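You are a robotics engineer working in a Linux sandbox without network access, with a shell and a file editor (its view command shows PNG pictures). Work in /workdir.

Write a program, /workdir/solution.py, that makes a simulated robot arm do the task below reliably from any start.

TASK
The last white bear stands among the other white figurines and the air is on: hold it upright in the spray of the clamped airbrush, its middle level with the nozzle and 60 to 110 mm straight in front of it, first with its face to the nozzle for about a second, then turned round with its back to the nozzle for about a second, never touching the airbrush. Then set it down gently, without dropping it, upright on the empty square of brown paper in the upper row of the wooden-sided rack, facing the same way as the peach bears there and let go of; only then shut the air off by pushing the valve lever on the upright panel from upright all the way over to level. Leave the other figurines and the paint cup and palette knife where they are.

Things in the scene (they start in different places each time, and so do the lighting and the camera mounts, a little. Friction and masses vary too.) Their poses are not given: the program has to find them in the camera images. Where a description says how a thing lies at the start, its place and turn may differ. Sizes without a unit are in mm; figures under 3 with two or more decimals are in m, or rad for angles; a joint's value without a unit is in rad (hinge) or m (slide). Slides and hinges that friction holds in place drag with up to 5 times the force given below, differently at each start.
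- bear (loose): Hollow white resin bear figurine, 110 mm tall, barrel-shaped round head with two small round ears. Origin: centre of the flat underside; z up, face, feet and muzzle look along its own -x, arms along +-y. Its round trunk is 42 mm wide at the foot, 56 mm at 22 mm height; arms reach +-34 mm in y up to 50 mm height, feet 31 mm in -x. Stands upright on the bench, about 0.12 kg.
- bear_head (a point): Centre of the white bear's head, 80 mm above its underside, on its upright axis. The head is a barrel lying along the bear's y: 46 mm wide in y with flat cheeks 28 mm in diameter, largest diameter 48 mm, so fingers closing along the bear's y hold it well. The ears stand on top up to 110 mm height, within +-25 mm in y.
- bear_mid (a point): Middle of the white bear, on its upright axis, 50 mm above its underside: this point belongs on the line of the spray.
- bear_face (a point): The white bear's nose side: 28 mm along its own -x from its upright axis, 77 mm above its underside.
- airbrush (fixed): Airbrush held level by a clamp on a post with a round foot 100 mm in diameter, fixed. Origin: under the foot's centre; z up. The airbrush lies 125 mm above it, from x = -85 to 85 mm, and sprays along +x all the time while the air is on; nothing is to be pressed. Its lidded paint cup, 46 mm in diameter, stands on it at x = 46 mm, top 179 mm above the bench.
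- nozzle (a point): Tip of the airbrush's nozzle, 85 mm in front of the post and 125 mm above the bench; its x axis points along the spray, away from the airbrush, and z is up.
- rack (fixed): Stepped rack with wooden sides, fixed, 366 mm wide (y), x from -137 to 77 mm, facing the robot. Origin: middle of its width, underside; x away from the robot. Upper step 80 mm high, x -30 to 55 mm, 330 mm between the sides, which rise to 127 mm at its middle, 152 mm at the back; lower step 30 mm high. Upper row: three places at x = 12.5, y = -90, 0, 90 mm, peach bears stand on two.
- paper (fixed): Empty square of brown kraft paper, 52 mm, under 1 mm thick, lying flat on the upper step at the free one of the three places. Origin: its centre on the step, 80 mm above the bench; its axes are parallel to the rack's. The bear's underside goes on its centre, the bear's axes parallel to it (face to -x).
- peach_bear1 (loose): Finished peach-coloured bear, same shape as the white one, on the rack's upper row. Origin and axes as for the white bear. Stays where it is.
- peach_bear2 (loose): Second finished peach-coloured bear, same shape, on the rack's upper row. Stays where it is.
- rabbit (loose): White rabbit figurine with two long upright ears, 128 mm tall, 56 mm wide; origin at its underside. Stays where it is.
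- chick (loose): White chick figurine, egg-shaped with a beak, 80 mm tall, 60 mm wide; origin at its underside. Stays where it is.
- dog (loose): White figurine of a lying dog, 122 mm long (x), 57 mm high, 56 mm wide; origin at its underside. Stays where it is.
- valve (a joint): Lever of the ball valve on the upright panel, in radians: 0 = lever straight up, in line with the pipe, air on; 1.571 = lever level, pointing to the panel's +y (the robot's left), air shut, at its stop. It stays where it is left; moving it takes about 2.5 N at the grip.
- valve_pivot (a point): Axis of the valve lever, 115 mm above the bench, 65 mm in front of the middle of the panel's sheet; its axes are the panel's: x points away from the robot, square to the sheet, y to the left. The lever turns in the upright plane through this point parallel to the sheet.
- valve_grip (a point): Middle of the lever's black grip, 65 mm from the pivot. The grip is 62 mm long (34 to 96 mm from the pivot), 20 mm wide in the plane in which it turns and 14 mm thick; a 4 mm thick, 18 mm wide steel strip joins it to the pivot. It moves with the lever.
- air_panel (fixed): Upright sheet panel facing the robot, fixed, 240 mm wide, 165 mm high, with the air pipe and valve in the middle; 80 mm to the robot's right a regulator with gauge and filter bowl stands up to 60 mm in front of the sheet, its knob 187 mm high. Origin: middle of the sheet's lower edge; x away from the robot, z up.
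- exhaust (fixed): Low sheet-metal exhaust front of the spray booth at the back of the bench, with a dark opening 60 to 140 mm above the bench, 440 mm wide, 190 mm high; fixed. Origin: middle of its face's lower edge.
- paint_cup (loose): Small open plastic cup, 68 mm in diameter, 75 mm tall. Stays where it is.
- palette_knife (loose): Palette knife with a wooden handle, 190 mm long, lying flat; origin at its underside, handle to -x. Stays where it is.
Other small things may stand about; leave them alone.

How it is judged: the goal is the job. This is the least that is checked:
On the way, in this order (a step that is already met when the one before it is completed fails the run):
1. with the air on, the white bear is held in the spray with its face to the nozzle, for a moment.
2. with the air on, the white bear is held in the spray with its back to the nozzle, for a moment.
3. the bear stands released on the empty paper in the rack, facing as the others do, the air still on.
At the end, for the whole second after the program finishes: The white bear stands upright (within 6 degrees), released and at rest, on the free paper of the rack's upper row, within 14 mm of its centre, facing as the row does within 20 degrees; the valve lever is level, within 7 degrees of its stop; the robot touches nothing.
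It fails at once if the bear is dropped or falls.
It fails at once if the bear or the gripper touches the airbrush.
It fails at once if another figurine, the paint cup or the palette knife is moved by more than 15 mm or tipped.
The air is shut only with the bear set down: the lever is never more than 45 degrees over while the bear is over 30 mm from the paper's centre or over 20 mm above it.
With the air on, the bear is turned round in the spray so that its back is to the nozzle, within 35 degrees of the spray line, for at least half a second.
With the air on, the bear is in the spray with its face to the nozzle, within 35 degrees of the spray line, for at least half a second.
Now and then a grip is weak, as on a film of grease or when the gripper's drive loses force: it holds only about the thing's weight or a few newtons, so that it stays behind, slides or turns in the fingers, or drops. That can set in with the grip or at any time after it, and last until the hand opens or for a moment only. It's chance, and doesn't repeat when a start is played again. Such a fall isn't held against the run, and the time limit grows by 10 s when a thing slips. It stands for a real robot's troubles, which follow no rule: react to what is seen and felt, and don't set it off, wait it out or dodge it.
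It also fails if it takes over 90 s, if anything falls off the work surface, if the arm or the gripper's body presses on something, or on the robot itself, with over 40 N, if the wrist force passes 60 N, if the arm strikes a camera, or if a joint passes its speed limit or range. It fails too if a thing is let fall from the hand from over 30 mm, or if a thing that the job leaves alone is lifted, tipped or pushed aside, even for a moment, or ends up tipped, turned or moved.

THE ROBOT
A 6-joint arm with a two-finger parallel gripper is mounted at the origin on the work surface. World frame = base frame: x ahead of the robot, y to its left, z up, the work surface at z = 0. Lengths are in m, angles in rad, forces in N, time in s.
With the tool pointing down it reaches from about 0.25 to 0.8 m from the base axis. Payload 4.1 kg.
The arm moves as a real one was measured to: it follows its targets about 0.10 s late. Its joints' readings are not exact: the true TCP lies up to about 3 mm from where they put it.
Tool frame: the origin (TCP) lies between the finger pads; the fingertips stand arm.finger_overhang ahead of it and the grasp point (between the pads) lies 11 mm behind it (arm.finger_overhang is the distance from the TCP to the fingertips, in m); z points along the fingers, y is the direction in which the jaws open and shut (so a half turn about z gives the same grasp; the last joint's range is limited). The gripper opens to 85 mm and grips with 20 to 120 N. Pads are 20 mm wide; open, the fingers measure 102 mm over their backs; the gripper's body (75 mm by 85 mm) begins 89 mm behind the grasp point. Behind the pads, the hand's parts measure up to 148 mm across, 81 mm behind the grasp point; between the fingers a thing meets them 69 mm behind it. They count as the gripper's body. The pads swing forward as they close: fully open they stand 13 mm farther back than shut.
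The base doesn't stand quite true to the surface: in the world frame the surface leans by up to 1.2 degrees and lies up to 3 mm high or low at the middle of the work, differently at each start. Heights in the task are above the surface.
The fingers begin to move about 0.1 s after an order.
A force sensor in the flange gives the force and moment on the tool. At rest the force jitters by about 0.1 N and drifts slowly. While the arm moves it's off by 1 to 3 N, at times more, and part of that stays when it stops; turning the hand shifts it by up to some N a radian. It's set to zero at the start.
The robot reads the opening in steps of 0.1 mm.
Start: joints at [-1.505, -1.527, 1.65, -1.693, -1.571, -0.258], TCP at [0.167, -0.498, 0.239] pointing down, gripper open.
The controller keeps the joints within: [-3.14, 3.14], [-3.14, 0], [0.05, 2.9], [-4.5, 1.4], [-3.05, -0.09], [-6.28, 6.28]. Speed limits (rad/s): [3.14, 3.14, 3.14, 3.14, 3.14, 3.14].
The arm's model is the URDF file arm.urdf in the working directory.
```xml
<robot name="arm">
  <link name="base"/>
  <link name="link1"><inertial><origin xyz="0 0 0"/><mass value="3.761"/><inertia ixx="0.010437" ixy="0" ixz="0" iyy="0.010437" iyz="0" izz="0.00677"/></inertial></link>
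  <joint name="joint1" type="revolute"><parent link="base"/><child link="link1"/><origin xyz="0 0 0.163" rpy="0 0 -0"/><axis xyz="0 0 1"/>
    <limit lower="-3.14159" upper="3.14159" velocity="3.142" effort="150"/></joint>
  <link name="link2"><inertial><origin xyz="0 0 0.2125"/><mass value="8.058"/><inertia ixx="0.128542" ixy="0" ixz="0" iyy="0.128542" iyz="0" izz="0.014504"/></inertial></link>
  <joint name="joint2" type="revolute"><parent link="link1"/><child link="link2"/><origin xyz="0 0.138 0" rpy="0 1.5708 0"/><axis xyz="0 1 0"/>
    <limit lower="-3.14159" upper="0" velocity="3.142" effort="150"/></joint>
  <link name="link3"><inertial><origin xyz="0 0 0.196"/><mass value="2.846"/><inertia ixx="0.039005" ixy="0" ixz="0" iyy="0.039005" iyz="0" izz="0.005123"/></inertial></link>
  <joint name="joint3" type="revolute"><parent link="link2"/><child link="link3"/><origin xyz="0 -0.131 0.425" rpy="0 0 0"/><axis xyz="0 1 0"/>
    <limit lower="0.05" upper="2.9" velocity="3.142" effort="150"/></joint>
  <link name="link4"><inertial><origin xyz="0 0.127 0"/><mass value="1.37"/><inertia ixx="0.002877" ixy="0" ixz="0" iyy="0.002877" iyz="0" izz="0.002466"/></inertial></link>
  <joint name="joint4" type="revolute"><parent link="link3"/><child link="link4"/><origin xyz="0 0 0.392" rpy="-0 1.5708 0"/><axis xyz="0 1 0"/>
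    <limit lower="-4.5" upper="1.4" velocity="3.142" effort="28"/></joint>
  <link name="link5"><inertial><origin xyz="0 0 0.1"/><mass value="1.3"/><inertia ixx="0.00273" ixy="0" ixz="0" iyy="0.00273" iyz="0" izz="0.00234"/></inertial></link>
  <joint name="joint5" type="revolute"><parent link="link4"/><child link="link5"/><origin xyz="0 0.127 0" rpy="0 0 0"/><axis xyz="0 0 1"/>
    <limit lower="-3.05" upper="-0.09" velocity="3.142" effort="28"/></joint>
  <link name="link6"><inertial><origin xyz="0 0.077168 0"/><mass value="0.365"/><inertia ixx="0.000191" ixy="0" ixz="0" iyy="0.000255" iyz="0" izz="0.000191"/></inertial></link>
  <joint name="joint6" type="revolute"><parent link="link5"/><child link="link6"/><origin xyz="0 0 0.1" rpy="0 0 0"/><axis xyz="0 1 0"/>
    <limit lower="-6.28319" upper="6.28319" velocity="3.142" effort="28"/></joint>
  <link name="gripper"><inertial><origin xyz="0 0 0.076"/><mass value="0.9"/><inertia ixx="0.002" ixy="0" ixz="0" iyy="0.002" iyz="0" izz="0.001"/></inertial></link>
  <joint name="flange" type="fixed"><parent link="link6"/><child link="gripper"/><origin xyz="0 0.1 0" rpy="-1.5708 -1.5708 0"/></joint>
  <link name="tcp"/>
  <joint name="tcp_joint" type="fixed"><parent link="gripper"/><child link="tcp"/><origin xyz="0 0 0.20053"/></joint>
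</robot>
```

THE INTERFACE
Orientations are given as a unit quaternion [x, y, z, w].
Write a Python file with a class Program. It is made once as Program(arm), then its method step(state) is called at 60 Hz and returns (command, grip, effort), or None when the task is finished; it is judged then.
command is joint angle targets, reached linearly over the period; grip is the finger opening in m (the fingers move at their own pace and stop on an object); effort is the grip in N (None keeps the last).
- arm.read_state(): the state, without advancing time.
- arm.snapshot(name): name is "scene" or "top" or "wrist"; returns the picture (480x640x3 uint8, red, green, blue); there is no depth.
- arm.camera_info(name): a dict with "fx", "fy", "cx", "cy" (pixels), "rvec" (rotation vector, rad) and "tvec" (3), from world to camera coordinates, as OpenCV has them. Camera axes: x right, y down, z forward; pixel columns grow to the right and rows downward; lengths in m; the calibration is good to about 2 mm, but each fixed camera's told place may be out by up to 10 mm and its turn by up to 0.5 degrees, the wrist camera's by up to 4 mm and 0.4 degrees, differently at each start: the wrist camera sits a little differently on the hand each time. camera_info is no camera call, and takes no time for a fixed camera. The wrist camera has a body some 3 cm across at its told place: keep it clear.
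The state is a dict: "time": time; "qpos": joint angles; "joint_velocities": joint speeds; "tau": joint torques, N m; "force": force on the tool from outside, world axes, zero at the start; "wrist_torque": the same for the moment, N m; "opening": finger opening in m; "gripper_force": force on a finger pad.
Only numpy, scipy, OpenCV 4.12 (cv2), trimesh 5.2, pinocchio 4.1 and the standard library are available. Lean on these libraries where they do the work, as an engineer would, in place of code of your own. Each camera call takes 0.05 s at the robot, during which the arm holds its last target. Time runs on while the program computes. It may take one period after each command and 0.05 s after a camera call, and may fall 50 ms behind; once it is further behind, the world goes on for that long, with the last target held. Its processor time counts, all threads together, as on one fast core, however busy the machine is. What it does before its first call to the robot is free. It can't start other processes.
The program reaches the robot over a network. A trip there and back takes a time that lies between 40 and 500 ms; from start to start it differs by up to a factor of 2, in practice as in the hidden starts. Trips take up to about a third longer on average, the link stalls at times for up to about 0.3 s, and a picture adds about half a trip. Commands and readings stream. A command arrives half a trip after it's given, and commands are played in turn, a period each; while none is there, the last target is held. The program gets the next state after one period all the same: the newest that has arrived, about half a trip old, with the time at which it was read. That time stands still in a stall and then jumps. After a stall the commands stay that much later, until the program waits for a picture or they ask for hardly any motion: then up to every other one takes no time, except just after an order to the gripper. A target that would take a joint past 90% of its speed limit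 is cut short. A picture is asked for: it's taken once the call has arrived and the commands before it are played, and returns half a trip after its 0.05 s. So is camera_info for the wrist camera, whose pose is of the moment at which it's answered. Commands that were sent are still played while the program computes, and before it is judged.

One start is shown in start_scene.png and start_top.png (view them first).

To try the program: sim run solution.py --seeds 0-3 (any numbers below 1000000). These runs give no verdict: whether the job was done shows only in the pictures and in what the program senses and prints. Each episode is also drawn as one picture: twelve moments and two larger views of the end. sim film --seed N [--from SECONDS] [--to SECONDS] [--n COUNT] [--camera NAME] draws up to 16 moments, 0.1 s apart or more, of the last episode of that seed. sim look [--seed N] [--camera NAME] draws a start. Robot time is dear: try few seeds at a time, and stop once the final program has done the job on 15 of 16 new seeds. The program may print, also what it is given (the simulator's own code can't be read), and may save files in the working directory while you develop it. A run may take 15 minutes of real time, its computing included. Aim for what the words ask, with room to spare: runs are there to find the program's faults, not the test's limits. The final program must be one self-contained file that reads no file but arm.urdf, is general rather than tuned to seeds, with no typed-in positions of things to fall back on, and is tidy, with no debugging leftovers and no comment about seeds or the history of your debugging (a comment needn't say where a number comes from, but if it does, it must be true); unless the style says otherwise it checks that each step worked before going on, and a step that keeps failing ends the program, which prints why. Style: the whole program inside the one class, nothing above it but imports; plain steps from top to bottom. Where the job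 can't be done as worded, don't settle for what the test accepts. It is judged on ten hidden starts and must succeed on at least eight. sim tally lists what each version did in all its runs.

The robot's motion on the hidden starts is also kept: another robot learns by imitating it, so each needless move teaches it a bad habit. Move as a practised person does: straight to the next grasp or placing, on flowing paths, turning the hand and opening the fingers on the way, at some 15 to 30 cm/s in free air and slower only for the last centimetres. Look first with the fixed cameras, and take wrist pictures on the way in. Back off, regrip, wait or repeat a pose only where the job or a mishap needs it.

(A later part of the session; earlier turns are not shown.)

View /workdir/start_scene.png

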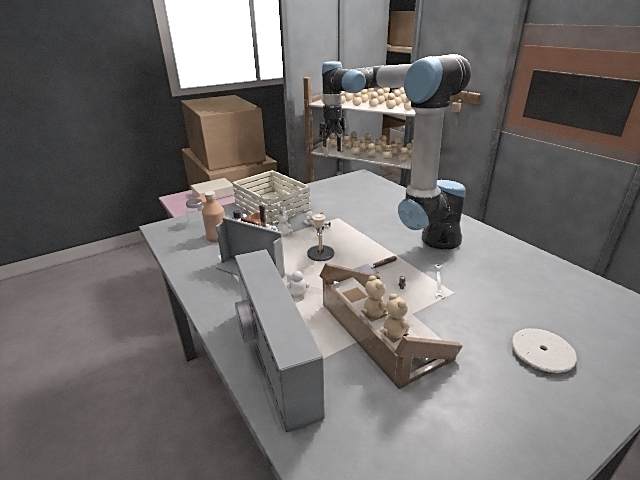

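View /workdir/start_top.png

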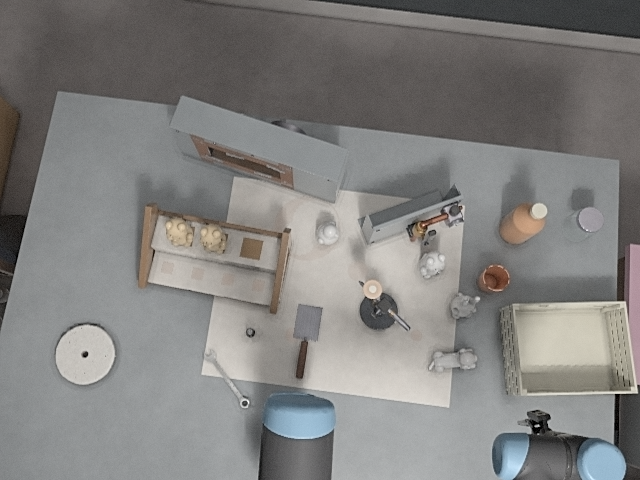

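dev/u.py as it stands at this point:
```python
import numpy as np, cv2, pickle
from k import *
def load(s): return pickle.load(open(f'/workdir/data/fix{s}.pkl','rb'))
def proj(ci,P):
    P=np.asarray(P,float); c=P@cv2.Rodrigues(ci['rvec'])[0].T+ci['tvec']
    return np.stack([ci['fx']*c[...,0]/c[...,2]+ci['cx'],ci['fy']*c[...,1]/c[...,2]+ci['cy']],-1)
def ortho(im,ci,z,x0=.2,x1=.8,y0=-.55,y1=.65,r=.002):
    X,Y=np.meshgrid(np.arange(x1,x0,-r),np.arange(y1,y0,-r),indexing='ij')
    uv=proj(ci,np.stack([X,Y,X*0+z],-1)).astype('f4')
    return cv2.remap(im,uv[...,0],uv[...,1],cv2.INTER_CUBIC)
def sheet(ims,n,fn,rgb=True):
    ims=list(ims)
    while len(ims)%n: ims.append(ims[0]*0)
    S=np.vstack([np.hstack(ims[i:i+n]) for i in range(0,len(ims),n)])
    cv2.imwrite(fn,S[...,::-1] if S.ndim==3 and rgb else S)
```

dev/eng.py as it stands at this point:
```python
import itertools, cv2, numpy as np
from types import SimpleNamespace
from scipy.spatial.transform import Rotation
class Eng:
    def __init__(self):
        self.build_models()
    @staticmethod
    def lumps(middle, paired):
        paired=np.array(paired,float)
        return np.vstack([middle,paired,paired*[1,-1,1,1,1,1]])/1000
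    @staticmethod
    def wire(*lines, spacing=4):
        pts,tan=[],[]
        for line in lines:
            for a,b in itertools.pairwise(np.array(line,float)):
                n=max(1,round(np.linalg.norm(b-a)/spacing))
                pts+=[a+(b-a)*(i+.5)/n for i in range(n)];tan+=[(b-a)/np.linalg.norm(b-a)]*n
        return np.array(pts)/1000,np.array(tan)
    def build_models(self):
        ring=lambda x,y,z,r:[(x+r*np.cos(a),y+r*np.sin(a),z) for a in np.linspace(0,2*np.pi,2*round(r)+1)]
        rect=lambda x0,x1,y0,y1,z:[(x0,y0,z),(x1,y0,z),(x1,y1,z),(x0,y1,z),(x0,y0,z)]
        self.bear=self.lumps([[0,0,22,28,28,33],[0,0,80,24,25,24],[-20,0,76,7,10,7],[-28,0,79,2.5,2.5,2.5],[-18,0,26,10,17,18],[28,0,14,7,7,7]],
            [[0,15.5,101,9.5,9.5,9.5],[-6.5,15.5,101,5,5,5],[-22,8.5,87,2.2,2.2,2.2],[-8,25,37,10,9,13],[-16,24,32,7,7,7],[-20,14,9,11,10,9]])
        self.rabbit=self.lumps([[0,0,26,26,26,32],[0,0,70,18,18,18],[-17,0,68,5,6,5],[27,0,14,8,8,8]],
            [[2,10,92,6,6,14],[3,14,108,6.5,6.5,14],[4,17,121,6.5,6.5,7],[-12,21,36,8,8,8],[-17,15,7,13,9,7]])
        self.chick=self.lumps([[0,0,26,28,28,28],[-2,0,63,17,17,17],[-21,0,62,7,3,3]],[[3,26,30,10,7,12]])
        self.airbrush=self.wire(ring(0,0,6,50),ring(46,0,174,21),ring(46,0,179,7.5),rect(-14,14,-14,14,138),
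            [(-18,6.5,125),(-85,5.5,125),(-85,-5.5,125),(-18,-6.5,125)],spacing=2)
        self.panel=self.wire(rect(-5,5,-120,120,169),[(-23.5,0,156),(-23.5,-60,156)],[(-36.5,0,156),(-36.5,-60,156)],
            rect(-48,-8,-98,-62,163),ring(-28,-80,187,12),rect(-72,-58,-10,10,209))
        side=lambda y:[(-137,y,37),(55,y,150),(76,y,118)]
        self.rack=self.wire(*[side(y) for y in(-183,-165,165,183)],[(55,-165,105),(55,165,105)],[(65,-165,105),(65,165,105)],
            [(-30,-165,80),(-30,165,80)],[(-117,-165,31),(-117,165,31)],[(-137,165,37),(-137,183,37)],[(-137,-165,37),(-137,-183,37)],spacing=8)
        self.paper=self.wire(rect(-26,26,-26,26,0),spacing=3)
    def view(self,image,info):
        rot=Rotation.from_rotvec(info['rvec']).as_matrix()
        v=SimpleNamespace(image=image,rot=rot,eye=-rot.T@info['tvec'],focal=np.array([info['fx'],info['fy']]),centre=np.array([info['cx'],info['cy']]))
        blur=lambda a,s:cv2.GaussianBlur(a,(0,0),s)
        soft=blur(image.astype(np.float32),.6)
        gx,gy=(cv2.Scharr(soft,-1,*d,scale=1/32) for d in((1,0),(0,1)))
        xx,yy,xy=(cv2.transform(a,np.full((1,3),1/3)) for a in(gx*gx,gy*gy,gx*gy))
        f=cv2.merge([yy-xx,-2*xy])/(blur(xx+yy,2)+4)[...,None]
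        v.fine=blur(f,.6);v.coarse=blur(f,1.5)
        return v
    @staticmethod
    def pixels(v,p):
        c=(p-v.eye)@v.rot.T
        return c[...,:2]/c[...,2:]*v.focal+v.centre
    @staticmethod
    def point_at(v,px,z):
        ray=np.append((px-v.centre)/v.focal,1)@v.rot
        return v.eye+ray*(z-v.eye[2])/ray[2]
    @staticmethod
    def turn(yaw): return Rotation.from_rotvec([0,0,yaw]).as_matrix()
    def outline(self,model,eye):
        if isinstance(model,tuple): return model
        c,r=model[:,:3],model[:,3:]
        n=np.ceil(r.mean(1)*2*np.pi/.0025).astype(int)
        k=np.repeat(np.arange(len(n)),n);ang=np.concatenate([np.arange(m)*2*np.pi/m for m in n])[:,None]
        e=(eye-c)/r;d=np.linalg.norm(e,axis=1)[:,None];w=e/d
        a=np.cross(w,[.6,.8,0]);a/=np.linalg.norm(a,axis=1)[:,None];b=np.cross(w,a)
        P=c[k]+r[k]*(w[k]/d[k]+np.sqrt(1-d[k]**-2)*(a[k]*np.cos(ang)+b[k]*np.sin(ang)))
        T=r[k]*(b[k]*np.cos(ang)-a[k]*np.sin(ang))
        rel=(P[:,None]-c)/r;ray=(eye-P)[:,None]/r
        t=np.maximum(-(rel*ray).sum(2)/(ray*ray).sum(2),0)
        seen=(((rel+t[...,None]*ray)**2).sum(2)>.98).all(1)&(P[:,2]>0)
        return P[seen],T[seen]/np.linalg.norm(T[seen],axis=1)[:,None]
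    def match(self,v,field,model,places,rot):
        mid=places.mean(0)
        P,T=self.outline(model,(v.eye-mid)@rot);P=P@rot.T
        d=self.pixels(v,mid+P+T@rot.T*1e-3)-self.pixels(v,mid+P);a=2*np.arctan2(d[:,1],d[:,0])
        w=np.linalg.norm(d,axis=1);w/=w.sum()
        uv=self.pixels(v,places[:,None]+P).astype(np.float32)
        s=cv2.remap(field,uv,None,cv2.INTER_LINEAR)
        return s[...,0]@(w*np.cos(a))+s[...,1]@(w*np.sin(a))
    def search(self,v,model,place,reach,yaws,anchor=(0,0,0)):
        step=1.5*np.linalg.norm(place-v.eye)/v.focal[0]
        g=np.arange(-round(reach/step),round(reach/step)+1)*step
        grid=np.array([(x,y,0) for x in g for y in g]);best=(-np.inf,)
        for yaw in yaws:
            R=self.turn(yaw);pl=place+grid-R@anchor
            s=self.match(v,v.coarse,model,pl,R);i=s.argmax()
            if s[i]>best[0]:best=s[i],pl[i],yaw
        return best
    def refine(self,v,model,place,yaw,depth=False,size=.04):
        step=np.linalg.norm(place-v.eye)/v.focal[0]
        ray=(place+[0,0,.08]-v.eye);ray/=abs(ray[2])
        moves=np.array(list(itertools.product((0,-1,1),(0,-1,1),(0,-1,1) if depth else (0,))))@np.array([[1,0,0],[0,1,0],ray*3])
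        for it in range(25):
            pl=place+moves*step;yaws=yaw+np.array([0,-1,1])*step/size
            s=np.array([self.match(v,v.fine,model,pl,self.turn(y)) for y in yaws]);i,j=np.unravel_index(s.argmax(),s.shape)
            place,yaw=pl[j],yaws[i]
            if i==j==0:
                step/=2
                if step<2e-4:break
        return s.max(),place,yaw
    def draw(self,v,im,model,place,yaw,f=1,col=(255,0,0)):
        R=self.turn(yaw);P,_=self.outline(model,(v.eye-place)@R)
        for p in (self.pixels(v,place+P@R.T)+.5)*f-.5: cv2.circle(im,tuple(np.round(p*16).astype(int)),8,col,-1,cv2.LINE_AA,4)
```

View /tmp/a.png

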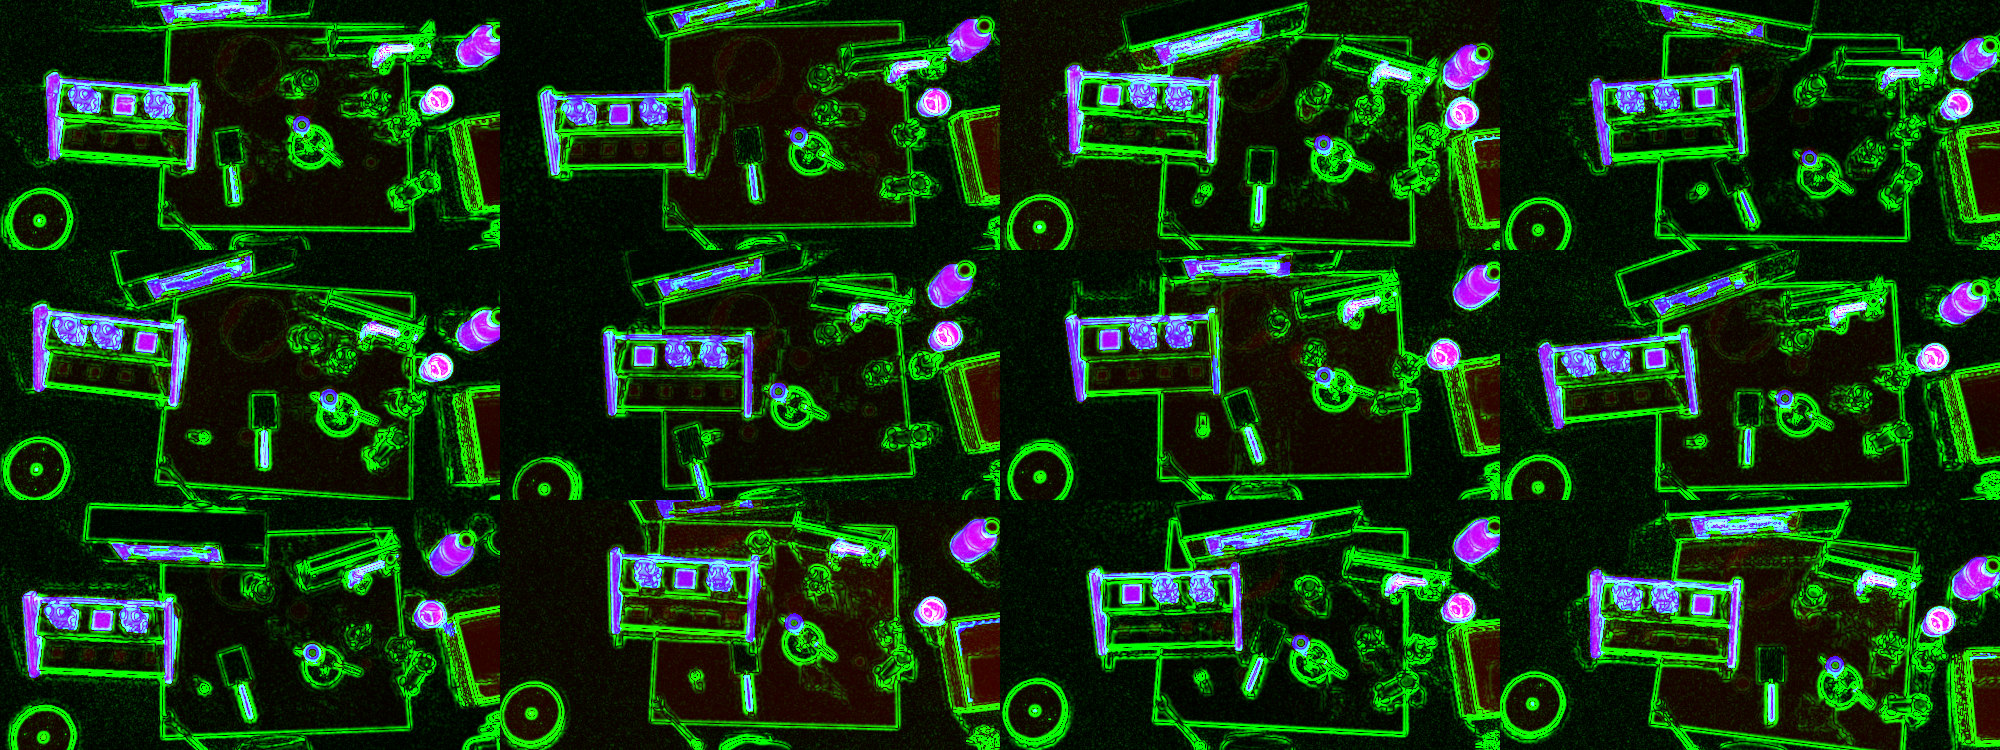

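```bash
cd /workdir/dev; cat > t2.py <<'E'
from u import *
from eng import *
import time,sys
from scipy import ndimage
cv2.setNumThreads(1)
e=Eng();o=[];o2=[];res={}
for s in range(24):
    t0=time.process_time()
    im,ci=load(s)['top'];v=e.view(im,ci);f=cv2.GaussianBlur(im.astype('f4'),(0,0),.8)
    warm=(f[...,0]-f[...,2])/(f.sum(2)+30);warm-=np.median(warm[::4,::4])
    n,lab,st,cen=cv2.connectedComponentsWithStats((warm>.04).astype('u1'))
    blobs=[(c,a) for c,a in zip(cen[1:],st[1:,4]) if 80<a<800 and .2<np.hypot(*e.point_at(v,c,.1)[:2])<.9]
    def best(L): return sorted(L,key=lambda r:-r[0])
    A=best([e.search(v,e.airbrush,e.point_at(v,c,.174)-[0,0,.174],.004,np.radians(np.arange(0,360,8)),(.046,0,0)) for c,a in blobs])
    Pn=best([e.search(v,e.panel,e.point_at(v,c,.15)-[0,0,.15],.015,np.radians(np.arange(-45,46,3)),(-.033,-.018,0)) for c,a in blobs])
    Pa=best([e.search(v,e.paper,e.point_at(v,c,.08),.004,np.radians(np.arange(-45,46,6))) for c,a in blobs])
    Rk=best([e.search(v,e.rack,Pa[0][1]-[0,0,.08],.004,Pa[0][2]+np.radians(np.arange(-6,7,1.5)),(.0125,y,0))+(y,) for y in(-.09,0,.09)])
    a=e.refine(v,e.airbrush,*A[0][1:],size=.06);p=e.refine(v,e.panel,*Pn[0][1:],size=.1);r=e.refine(v,e.rack,*Rk[0][1:3],size=.18)
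    t1=time.process_time()
    G=lambda a,s:cv2.GaussianBlur(a,(0,0),s)
    busy=G(np.hypot(v.fine[...,0],v.fine[...,1]),6)-np.hypot(*cv2.split(G(v.fine,6)))
    g=f.mean(2);ok=G(((warm<.04)&(g>.6*np.median(g))).astype('f4'),4)>.9
    busy*=ok
    pk=np.argwhere((busy==cv2.dilate(busy,np.ones((17,17))))&(busy>.1))[:,::-1]
    pk=[c for c in sorted(pk,key=lambda c:-busy[c[1],c[0]]) if .25<np.hypot(*e.point_at(v,c,.06)[:2])<.8][:12]
    F={}
    for nm in('bear','rabbit','chick'):
        M=getattr(e,nm)
        L=best([e.search(v,M,e.point_at(v,c,.06)-[0,0,.06],.014,np.radians(np.arange(0,360,30 if nm!='chick' else 90)))+(i,) for i,c in enumerate(pk)])
        F[nm]=best([e.refine(v,M,*l[1:3],size=.025)+(l[3],) for l in L[:4]])
    t2=time.process_time()
    print(s,len(blobs),'A %.2f/%.2f P %.2f/%.2f pa %.2f/%.2f R %.2f/%.2f'%(A[0][0],A[1][0],Pn[0][0],Pn[1][0],Pa[0][0],Pa[1][0],Rk[0][0],Rk[1][0]),*[nm+' %.2f(%d)/%.2f(%d) y%d'%(F[nm][0][0],F[nm][0][3],F[nm][1][0],F[nm][1][3],np.degrees(F[nm][0][2])) for nm in F],'%.2f %.2f'%(t1-t0,t2-t1))
    b=cv2.resize(im,None,fx=2,fy=2,interpolation=cv2.INTER_CUBIC)
    for M,x in((e.airbrush,a),(e.panel,p),(e.rack,r),(e.paper,Pa[0])):e.draw(v,b,M,x[1],x[2],2)
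    for nm,col in zip(F,((255,0,0),(0,160,0),(0,0,255))):e.draw(v,b,getattr(e,nm),*F[nm][0][1:3],2,col)
    o.append(b[330:760,130:1060]);res[s]=dict(a=a,p=p,r=r,slot=Rk[0][3],**{k:F[k][0] for k in F})
for k in range(3):sheet(o[8*k:8*k+8],2,f'/tmp/a{k}.png')
pickle.dump(res,open('../data/res.pkl','wb'))
E
OMP_NUM_THREADS=1 python3 t2.py
```

View /tmp/a2.png

```text
0 5 A 0.68/0.33 P 0.61/0.40 pa 0.94/0.44 R 0.74/0.31 bear 0.56(4)/0.56(6) y339 rabbit 0.35(3)/0.34(8) y113 chick 0.62(0)/0.47(3) y-4 0.64 1.09
1 4 A 0.63/0.28 P 0.65/0.32 pa 1.02/0.25 R 0.77/0.26 bear 0.76(0)/0.37(6) y38 rabbit 0.45(0)/0.42(1) y213 chick 0.61(0)/0.54(4) y272 0.64 1.18
2 5 A 0.61/0.31 P 0.51/0.45 pa 0.90/0.19 R 0.76/0.31 bear 0.57(1)/0.37(10) y-10 rabbit 0.43(10)/0.37(5) y186 chick 0.72(5)/0.49(10) y190 0.42 0.99
3 7 A 0.65/0.31 P 0.51/0.44 pa 0.97/0.49 R 0.71/0.25 bear 0.58(7)/0.46(3) y13 rabbit 0.38(3)/0.35(8) y255 chick 0.66(3)/0.49(7) y166 0.49 0.97
4 6 A 0.63/0.35 P 0.59/0.43 pa 1.00/0.40 R 0.72/0.27 bear 0.43(0)/0.39(11) y133 rabbit 0.36(0)/0.36(4) y119 chick 0.51(0)/0.48(7) y-11 0.47 0.94
5 6 A 0.58/0.30 P 0.58/0.31 pa 0.98/0.46 R 0.76/0.27 bear 0.45(1)/0.36(0) y189 rabbit 0.41(0)/0.34(4) y81 chick 0.67(0)/0.43(4) y12 0.39 0.73
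6 4 A 0.65/0.36 P 0.57/0.42 pa 1.01/0.22 R 0.73/0.27 bear 0.53(2)/0.53(5) y8 rabbit 0.43(3)/0.40(0) y59 chick 0.77(0)/0.53(9) y83 0.23 0.76
7 7 A 0.74/0.32 P 0.47/0.45 pa 0.97/0.43 R 0.77/0.29 bear 0.70(4)/0.44(10) y-6 rabbit 0.39(8)/0.34(0) y277 chick 0.56(4)/0.50(6) y5 0.41 0.91
8 7 A 0.60/0.33 P 0.64/0.40 pa 1.02/0.39 R 0.75/0.25 bear 0.57(0)/0.44(8) y29 rabbit 0.40(0)/0.36(1) y86 chick 0.59(9)/0.53(8) y250 0.45 0.90
9 4 A 0.62/0.31 P 0.57/0.31 pa 1.01/0.24 R 0.74/0.25 bear 0.51(2)/0.45(1) y9 rabbit 0.71(2)/0.39(1) y8 chick 0.63(2)/0.60(0) y169 0.35 0.96
10 6 A 0.54/0.30 P 0.66/0.41 pa 1.00/0.44 R 0.76/0.27 bear 0.63(8)/0.62(4) y-9 rabbit 0.38(4)/0.38(8) y-3 chick 0.57(2)/0.51(3) y13 0.55 1.10
11 6 A 0.68/0.34 P 0.60/0.32 pa 0.95/0.36 R 0.68/0.21 bear 0.48(1)/0.41(6) y-13 rabbit 0.39(0)/0.38(1) y113 chick 0.71(1)/0.53(11) y192 0.42 1.21
12 5 A 0.62/0.32 P 0.52/0.49 pa 0.95/0.54 R 0.76/0.27 bear 0.39(1)/0.37(4) y59 rabbit 0.41(1)/0.32(4) y274 chick 0.55(11)/0.53(4) y173 0.46 1.19
13 5 A 0.62/0.34 P 0.54/0.49 pa 0.86/0.28 R 0.80/0.37 bear 0.54(7)/0.40(0) y0 rabbit 0.39(0)/0.35(3) y90 chick 0.71(0)/0.57(7) y184 0.37 1.12
14 7 A 0.58/0.36 P 0.45/0.30 pa 0.95/0.31 R 0.73/0.26 bear 0.35(5)/0.33(10) y74 rabbit 0.40(4)/0.31(7) y186 chick 0.69(5)/0.53(9) y101 0.45 0.94
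15 10 A 0.51/0.34 P 0.51/0.48 pa 1.00/0.57 R 0.78/0.28 bear 0.43(2)/0.40(7) y152 rabbit 0.39(1)/0.38(5) y94 chick 0.67(2)/0.42(1) y76 0.56 1.03
16 6 A 0.65/0.32 P 0.52/0.42 pa 0.95/0.48 R 0.73/0.27 bear 0.44(4)/0.35(8) y139 rabbit 0.39(4)/0.36(2) y275 chick 0.63(4)/0.47(1) y76 0.43 0.90
17 4 A 0.65/0.34 P 0.67/0.30 pa 1.00/0.32 R 0.77/0.24 bear 0.51(5)/0.50(3) y2 rabbit 0.80(5)/0.41(3) y0 chick 0.72(5)/0.63(1) y112 0.26 0.89
18 8 A 0.57/0.33 P 0.61/0.43 pa 1.01/0.33 R 0.74/0.22 bear 0.43(3)/0.43(1) y-6 rabbit 0.32(0)/0.32(1) y111 chick 0.59(9)/0.52(0) y247 0.45 1.34
19 7 A 0.58/0.31 P 0.59/0.46 pa 1.00/0.54 R 0.70/0.24 bear 0.45(7)/0.45(4) y209 rabbit 0.36(4)/0.34(2) y197 chick 0.60(1)/0.60(2) y1 0.48 1.20
20 6 A 0.61/0.37 P 0.59/0.45 pa 0.98/0.42 R 0.71/0.26 bear 0.41(10)/0.41(0) y71 rabbit 0.42(0)/0.41(3) y229 chick 0.50(0)/0.50(5) y282 0.49 1.06
21 10 A 0.61/0.39 P 0.53/0.48 pa 0.98/0.50 R 0.76/0.35 bear 0.59(4)/0.41(11) y347 rabbit 0.34(6)/0.32(2) y129 chick 0.66(6)/0.45(4) y-20 0.73 1.10
22 5 A 0.62/0.33 P 0.57/0.28 pa 0.96/0.24 R 0.73/0.26 bear 0.41(0)/0.35(4) y163 rabbit 0.40(0)/0.31(2) y89 chick 0.80(0)/0.50(6) y181 0.41 1.18
23 5 A 0.58/0.31 P 0.47/0.44 pa 0.97/0.24 R 0.73/0.25 bear 0.50(1)/0.44(9) y236 rabbit 0.47(7)/0.37(1) y300 chick 0.69(1)/0.50(10) y286 0.61 1.90
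```

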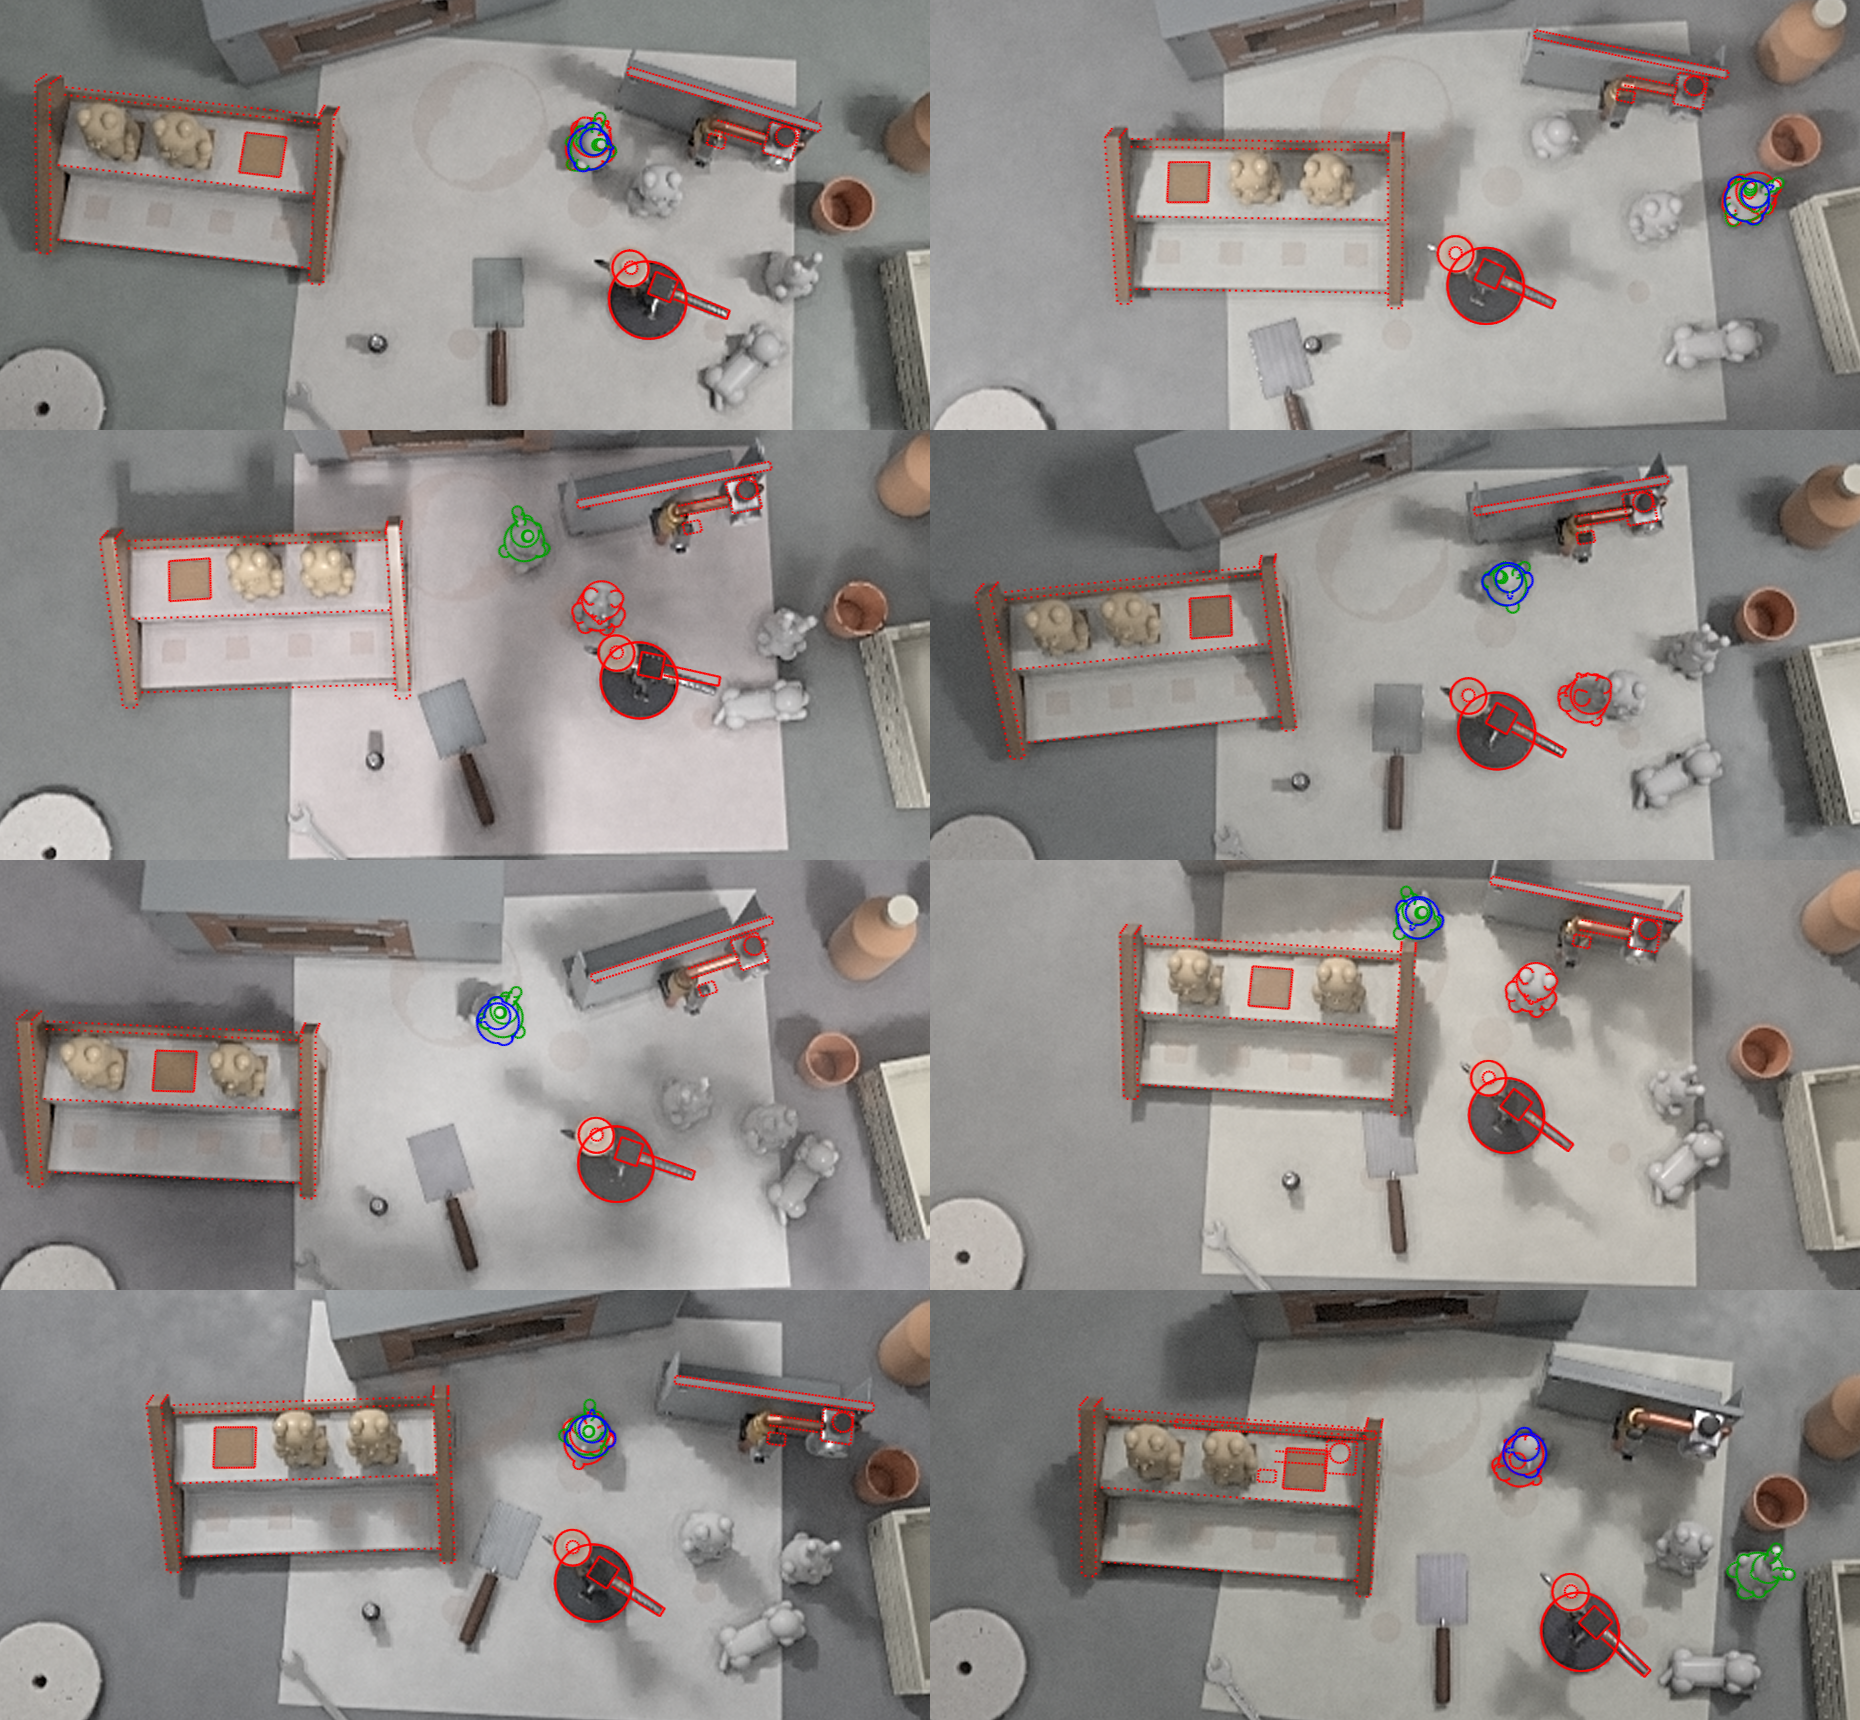

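```bash
cd /workdir/dev; python3 - <<'E'
s=open('eng.py').read()
a=s.index("    def match(");b=s.index("    def draw(")
s=s[:a]+'''    def contour(self,v,model,place,rot):
        eye=(v.eye-place)@rot
        if isinstance(model,tuple):P,T=model
        else:
            key=(id(model),*np.round(eye/np.linalg.norm(eye)*self.Q).astype(int))
            if key not in self.cache:self.cache[key]=self.outline(model,np.array(key[1:])/self.Q*1.5)
            P,T=self.cache[key]
        P=P@rot.T
        d=self.pixels(v,place+P+T@rot.T*1e-3)-self.pixels(v,place+P);d=d[:,0]+1j*d[:,1]
        w=d*d/abs(d)/abs(d).sum()
        return P,np.column_stack([w.real,w.imag]).astype(np.float32)
    Q=20;cache={}
    def search(self,v,model,place,reach,yaws,anchor=(0,0,0),coarse=False):
        r=round(reach*v.focal[0]/np.linalg.norm(place-v.eye));best=(-np.inf,)
        F=v.coarse if coarse else v.fine
        for yaw in yaws:
            R=self.turn(yaw);o=place-R@anchor
            P,w=self.contour(v,model,o,R);uv=np.round(self.pixels(v,o+P)).astype(int)
            lo=uv.min(0);size=uv.max(0)-lo+1
            t=np.zeros((size[1],size[0],2),np.float32);np.add.at(t,tuple((uv-lo).T[::-1]),w)
            crop=cv2.warpAffine(F,np.float32([[1,0,r-lo[0]],[0,1,r-lo[1]]]),tuple(size+2*r),flags=cv2.INTER_NEAREST)
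            _,s,_,at=cv2.minMaxLoc(cv2.matchTemplate(crop,t,cv2.TM_CCORR))
            if s>best[0]:
                c=o+P.mean(0);best=s,o+self.point_at(v,self.pixels(v,c)+at-r,c[2])-c,yaw
        return best
    def match(self,v,model,places,rot):
        P,w=self.contour(v,model,places[0],rot)
        uv=self.pixels(v,places[:,None]+P).astype(np.float32)
        return cv2.remap(v.fine,uv,None,cv2.INTER_LINEAR).reshape(len(places),-1)@w.ravel()
    def refine(self,v,model,place,yaw,depth=False,size=.04):
        step=np.linalg.norm(place-v.eye)/v.focal[0];stop=step/6
        if not isinstance(model,tuple):model=self.outline(model,(v.eye-place)@self.turn(yaw))
        ray=(place+[0,0,.08]-v.eye);ray/=abs(ray[2])
        moves=np.array(list(itertools.product((0,-1,1),(0,-1,1),(0,-1,1) if depth else (0,))))@np.array([[1,0,0],[0,1,0],ray*3])
        for it in range(25):
            pl=place+moves*step;yaws=yaw+np.array([0,-1,1])*step/size
            s=np.array([self.match(v,model,pl,self.turn(y)) for y in yaws]);i,j=np.unravel_index(s.argmax(),s.shape)
            place,yaw=pl[j],yaws[i]
            if i==j==0:
                step/=2
                if step<stop:break
        return s.max(),place,yaw
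'''+s[b:]
s=s.replace("rect(-72,-58,-10,10,209))","rect(-72,-58,-10,10,209),[(-2,120,0),(-2,20,0)],[(-2,120,0),(-2,120,165)],[(5,119,158),(42,119,158)],[(5,-119,158),(42,-119,158)])")
s=s.replace("def turn(yaw): return Rotation.from_rotvec([0,0,yaw]).as_matrix()","def turn(yaw): return cv2.Rodrigues(np.array([0.,0.,yaw]))[0]")
open('eng.py','w').write(s)
s=open('t2.py').read()
s=s.replace(",.014,np.radians(np.arange(0,360,30 if nm!='chick' else 90)))",",.035,np.radians(np.arange(0,360,15 if nm!='chick' else 45)))").replace("for l in L[:4]])","for l in L[:5]]);F[nm]=F[nm][:1]+[x for x in F[nm] if np.linalg.norm(x[1]-F[nm][0][1])>.03]+[(0,0,0,0)]")
s=s.replace(".015,np.radians(np.arange(-45,46,3))",".025,np.radians(np.arange(-45,46,2.5))").replace("np.arange(0,360,8)","np.arange(0,360,5)").replace(".004",".006")
open('t2.py','w').write(s)
E
OMP_NUM_THREADS=1 python3 t2.py
```

View /tmp/a2.png

```text
0 5 A 1.14/0.41 P 1.03/0.46 pa 1.83/0.57 R 1.05/0.47 bear 0.54(6)/0.36(3) y341 rabbit 0.47(9)/0.38(7) y343 chick 0.62(0)/0.56(7) y-3 3.01 2.40
1 4 A 0.97/0.39 P 0.92/0.33 pa 2.06/0.45 R 1.08/0.34 bear 0.72(0)/0.43(8) y36 rabbit 0.63(6)/0.44(0) y318 chick 0.59(0)/0.58(2) y183 3.12 2.58
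2 5 A 0.90/0.42 P 0.88/0.43 pa 1.82/0.35 R 1.04/0.43 bear 0.56(1)/0.41(10) y348 rabbit 0.69(10)/0.44(8) y285 chick 0.69(5)/0.68(8) y189 3.22 2.40
3 7 A 1.15/0.43 P 0.79/0.44 pa 1.91/0.68 R 1.05/0.38 bear 0.58(7)/0.48(5) y13 rabbit 0.65(8)/0.42(3) y276 chick 0.75(3)/0.62(2) y260 4.21 2.79
4 6 A 1.14/0.47 P 0.83/0.46 pa 1.94/0.56 R 0.93/0.35 bear 0.64(2)/0.41(0) y346 rabbit 0.39(5)/0.37(2) y180 chick 0.61(0)/0.54(7) y41 4.18 2.86
5 6 A 1.03/0.42 P 1.05/0.35 pa 1.86/0.64 R 1.06/0.35 bear 0.55(4)/0.44(1) y-3 rabbit 0.60(9)/0.43(0) y280 chick 0.67(1)/0.60(10) y12 4.32 2.65
6 4 A 1.04/0.49 P 0.77/0.45 pa 1.94/0.42 R 0.98/0.37 bear 0.55(2)/0.41(0) y10 rabbit 0.67(3)/0.41(0) y313 chick 0.76(0)/0.52(8) y82 2.50 2.43
7 7 A 1.27/0.43 P 0.82/0.56 pa 1.71/0.62 R 1.11/0.42 bear 0.70(1)/0.48(3) y-6 rabbit 0.51(3)/0.39(8) y223 chick 0.61(3)/0.58(4) y243 3.99 2.46
8 7 A 1.15/0.47 P 0.92/0.45 pa 2.00/0.57 R 1.04/0.33 bear 0.57(0)/0.43(8) y29 rabbit 0.40(4)/0.39(0) y234 chick 0.55(3)/0.53(1) y218 3.46 2.52
9 4 A 1.05/0.43 P 0.93/0.38 pa 1.94/0.40 R 1.05/0.34 bear 0.45(0)/0.43(1) y211 rabbit 0.71(2)/0.40(0) y7 chick 0.60(0)/0.57(2) y0 2.33 2.45
10 6 A 0.93/0.38 P 1.01/0.43 pa 2.01/0.59 R 0.96/0.33 bear 0.64(8)/0.43(3) y351 rabbit 0.52(5)/0.38(8) y26 chick 0.54(11)/0.54(1) y131 3.05 2.45
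11 6 A 1.14/0.48 P 0.85/0.34 pa 1.87/0.57 R 0.78/0.23 bear 0.48(1)/0.45(8) y346 rabbit 0.45(1)/0.42(3) y165 chick 0.67(11)/0.59(0) y215 3.32 2.31
12 5 A 1.02/0.44 P 0.81/0.55 pa 1.87/0.74 R 1.00/0.34 bear 0.45(4)/0.44(9) y326 rabbit 0.40(6)/0.39(9) y301 chick 0.65(11)/0.55(1) y203 2.80 2.51
13 5 A 1.07/0.48 P 0.91/0.50 pa 1.63/0.47 R 1.18/0.50 bear 0.54(4)/0.41(6) y-1 rabbit 0.51(3)/0.42(7) y291 chick 0.71(0)/0.50(2) y184 2.94 2.57
14 7 A 1.00/0.52 P 0.68/0.39 pa 1.82/0.64 R 1.02/0.34 bear 0.53(11)/0.43(6) y31 rabbit 0.50(11)/0.44(4) y91 chick 0.69(5)/0.57(6) y97 3.93 2.27
15 10 A 0.89/0.43 P 0.72/0.62 pa 1.84/0.74 R 1.09/0.38 bear 0.51(1)/0.44(2) y345 rabbit 0.40(2)/0.38(1) y103 chick 0.63(2)/0.60(8) y74 5.39 2.44
16 6 A 1.00/0.42 P 0.82/0.49 pa 1.89/0.62 R 0.96/0.37 bear 0.43(4)/0.39(0) y281 rabbit 0.40(4)/0.39(0) y274 chick 0.55(8)/0.50(4) y51 3.38 2.36
17 4 A 1.05/0.45 P 0.99/0.33 pa 2.07/0.50 R 1.07/0.34 bear 0.50(5)/0.49(3) y1 rabbit 0.80(5)/0.41(4) y1 chick 0.67(5)/0.63(1) y112 2.28 2.33
18 8 A 0.95/0.48 P 0.91/0.50 pa 1.99/0.49 R 0.90/0.28 bear 0.42(3)/0.41(0) y352 rabbit 0.53(2)/0.47(11) y228 chick 0.59(9)/0.52(1) y247 4.44 2.30
19 7 A 0.99/0.38 P 0.81/0.61 pa 1.91/0.70 R 0.96/0.32 bear 0.48(1)/0.45(7) y196 rabbit 0.39(11)/0.37(5) y88 chick 0.68(2)/0.54(7) y130 3.11 2.29
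20 6 A 0.97/0.50 P 0.93/0.47 pa 1.94/0.69 R 0.90/0.34 bear 0.46(6)/0.41(10) y14 rabbit 0.41(3)/0.41(0) y28 chick 0.55(5)/0.55(0) y226 3.10 2.09
21 10 A 1.11/0.47 P 0.80/0.60 pa 1.92/0.66 R 1.12/0.53 bear 0.58(2)/0.43(7) y348 rabbit 0.41(7)/0.38(5) y228 chick 0.76(6)/0.57(4) y170 5.70 2.54
22 5 A 1.09/0.50 P 0.84/0.41 pa 1.79/0.38 R 1.11/0.40 bear 0.44(8)/0.42(1) y18 rabbit 0.48(1)/0.40(0) y1 chick 0.93(0)/0.58(3) y148 2.63 2.23
23 5 A 0.94/0.41 P 0.72/0.49 pa 1.90/0.45 R 0.94/0.33 bear 0.51(2)/0.49(1) y346 rabbit 0.47(5)/0.40(3) y298 chick 0.72(1)/0.63(8) y127 2.98 2.38
```

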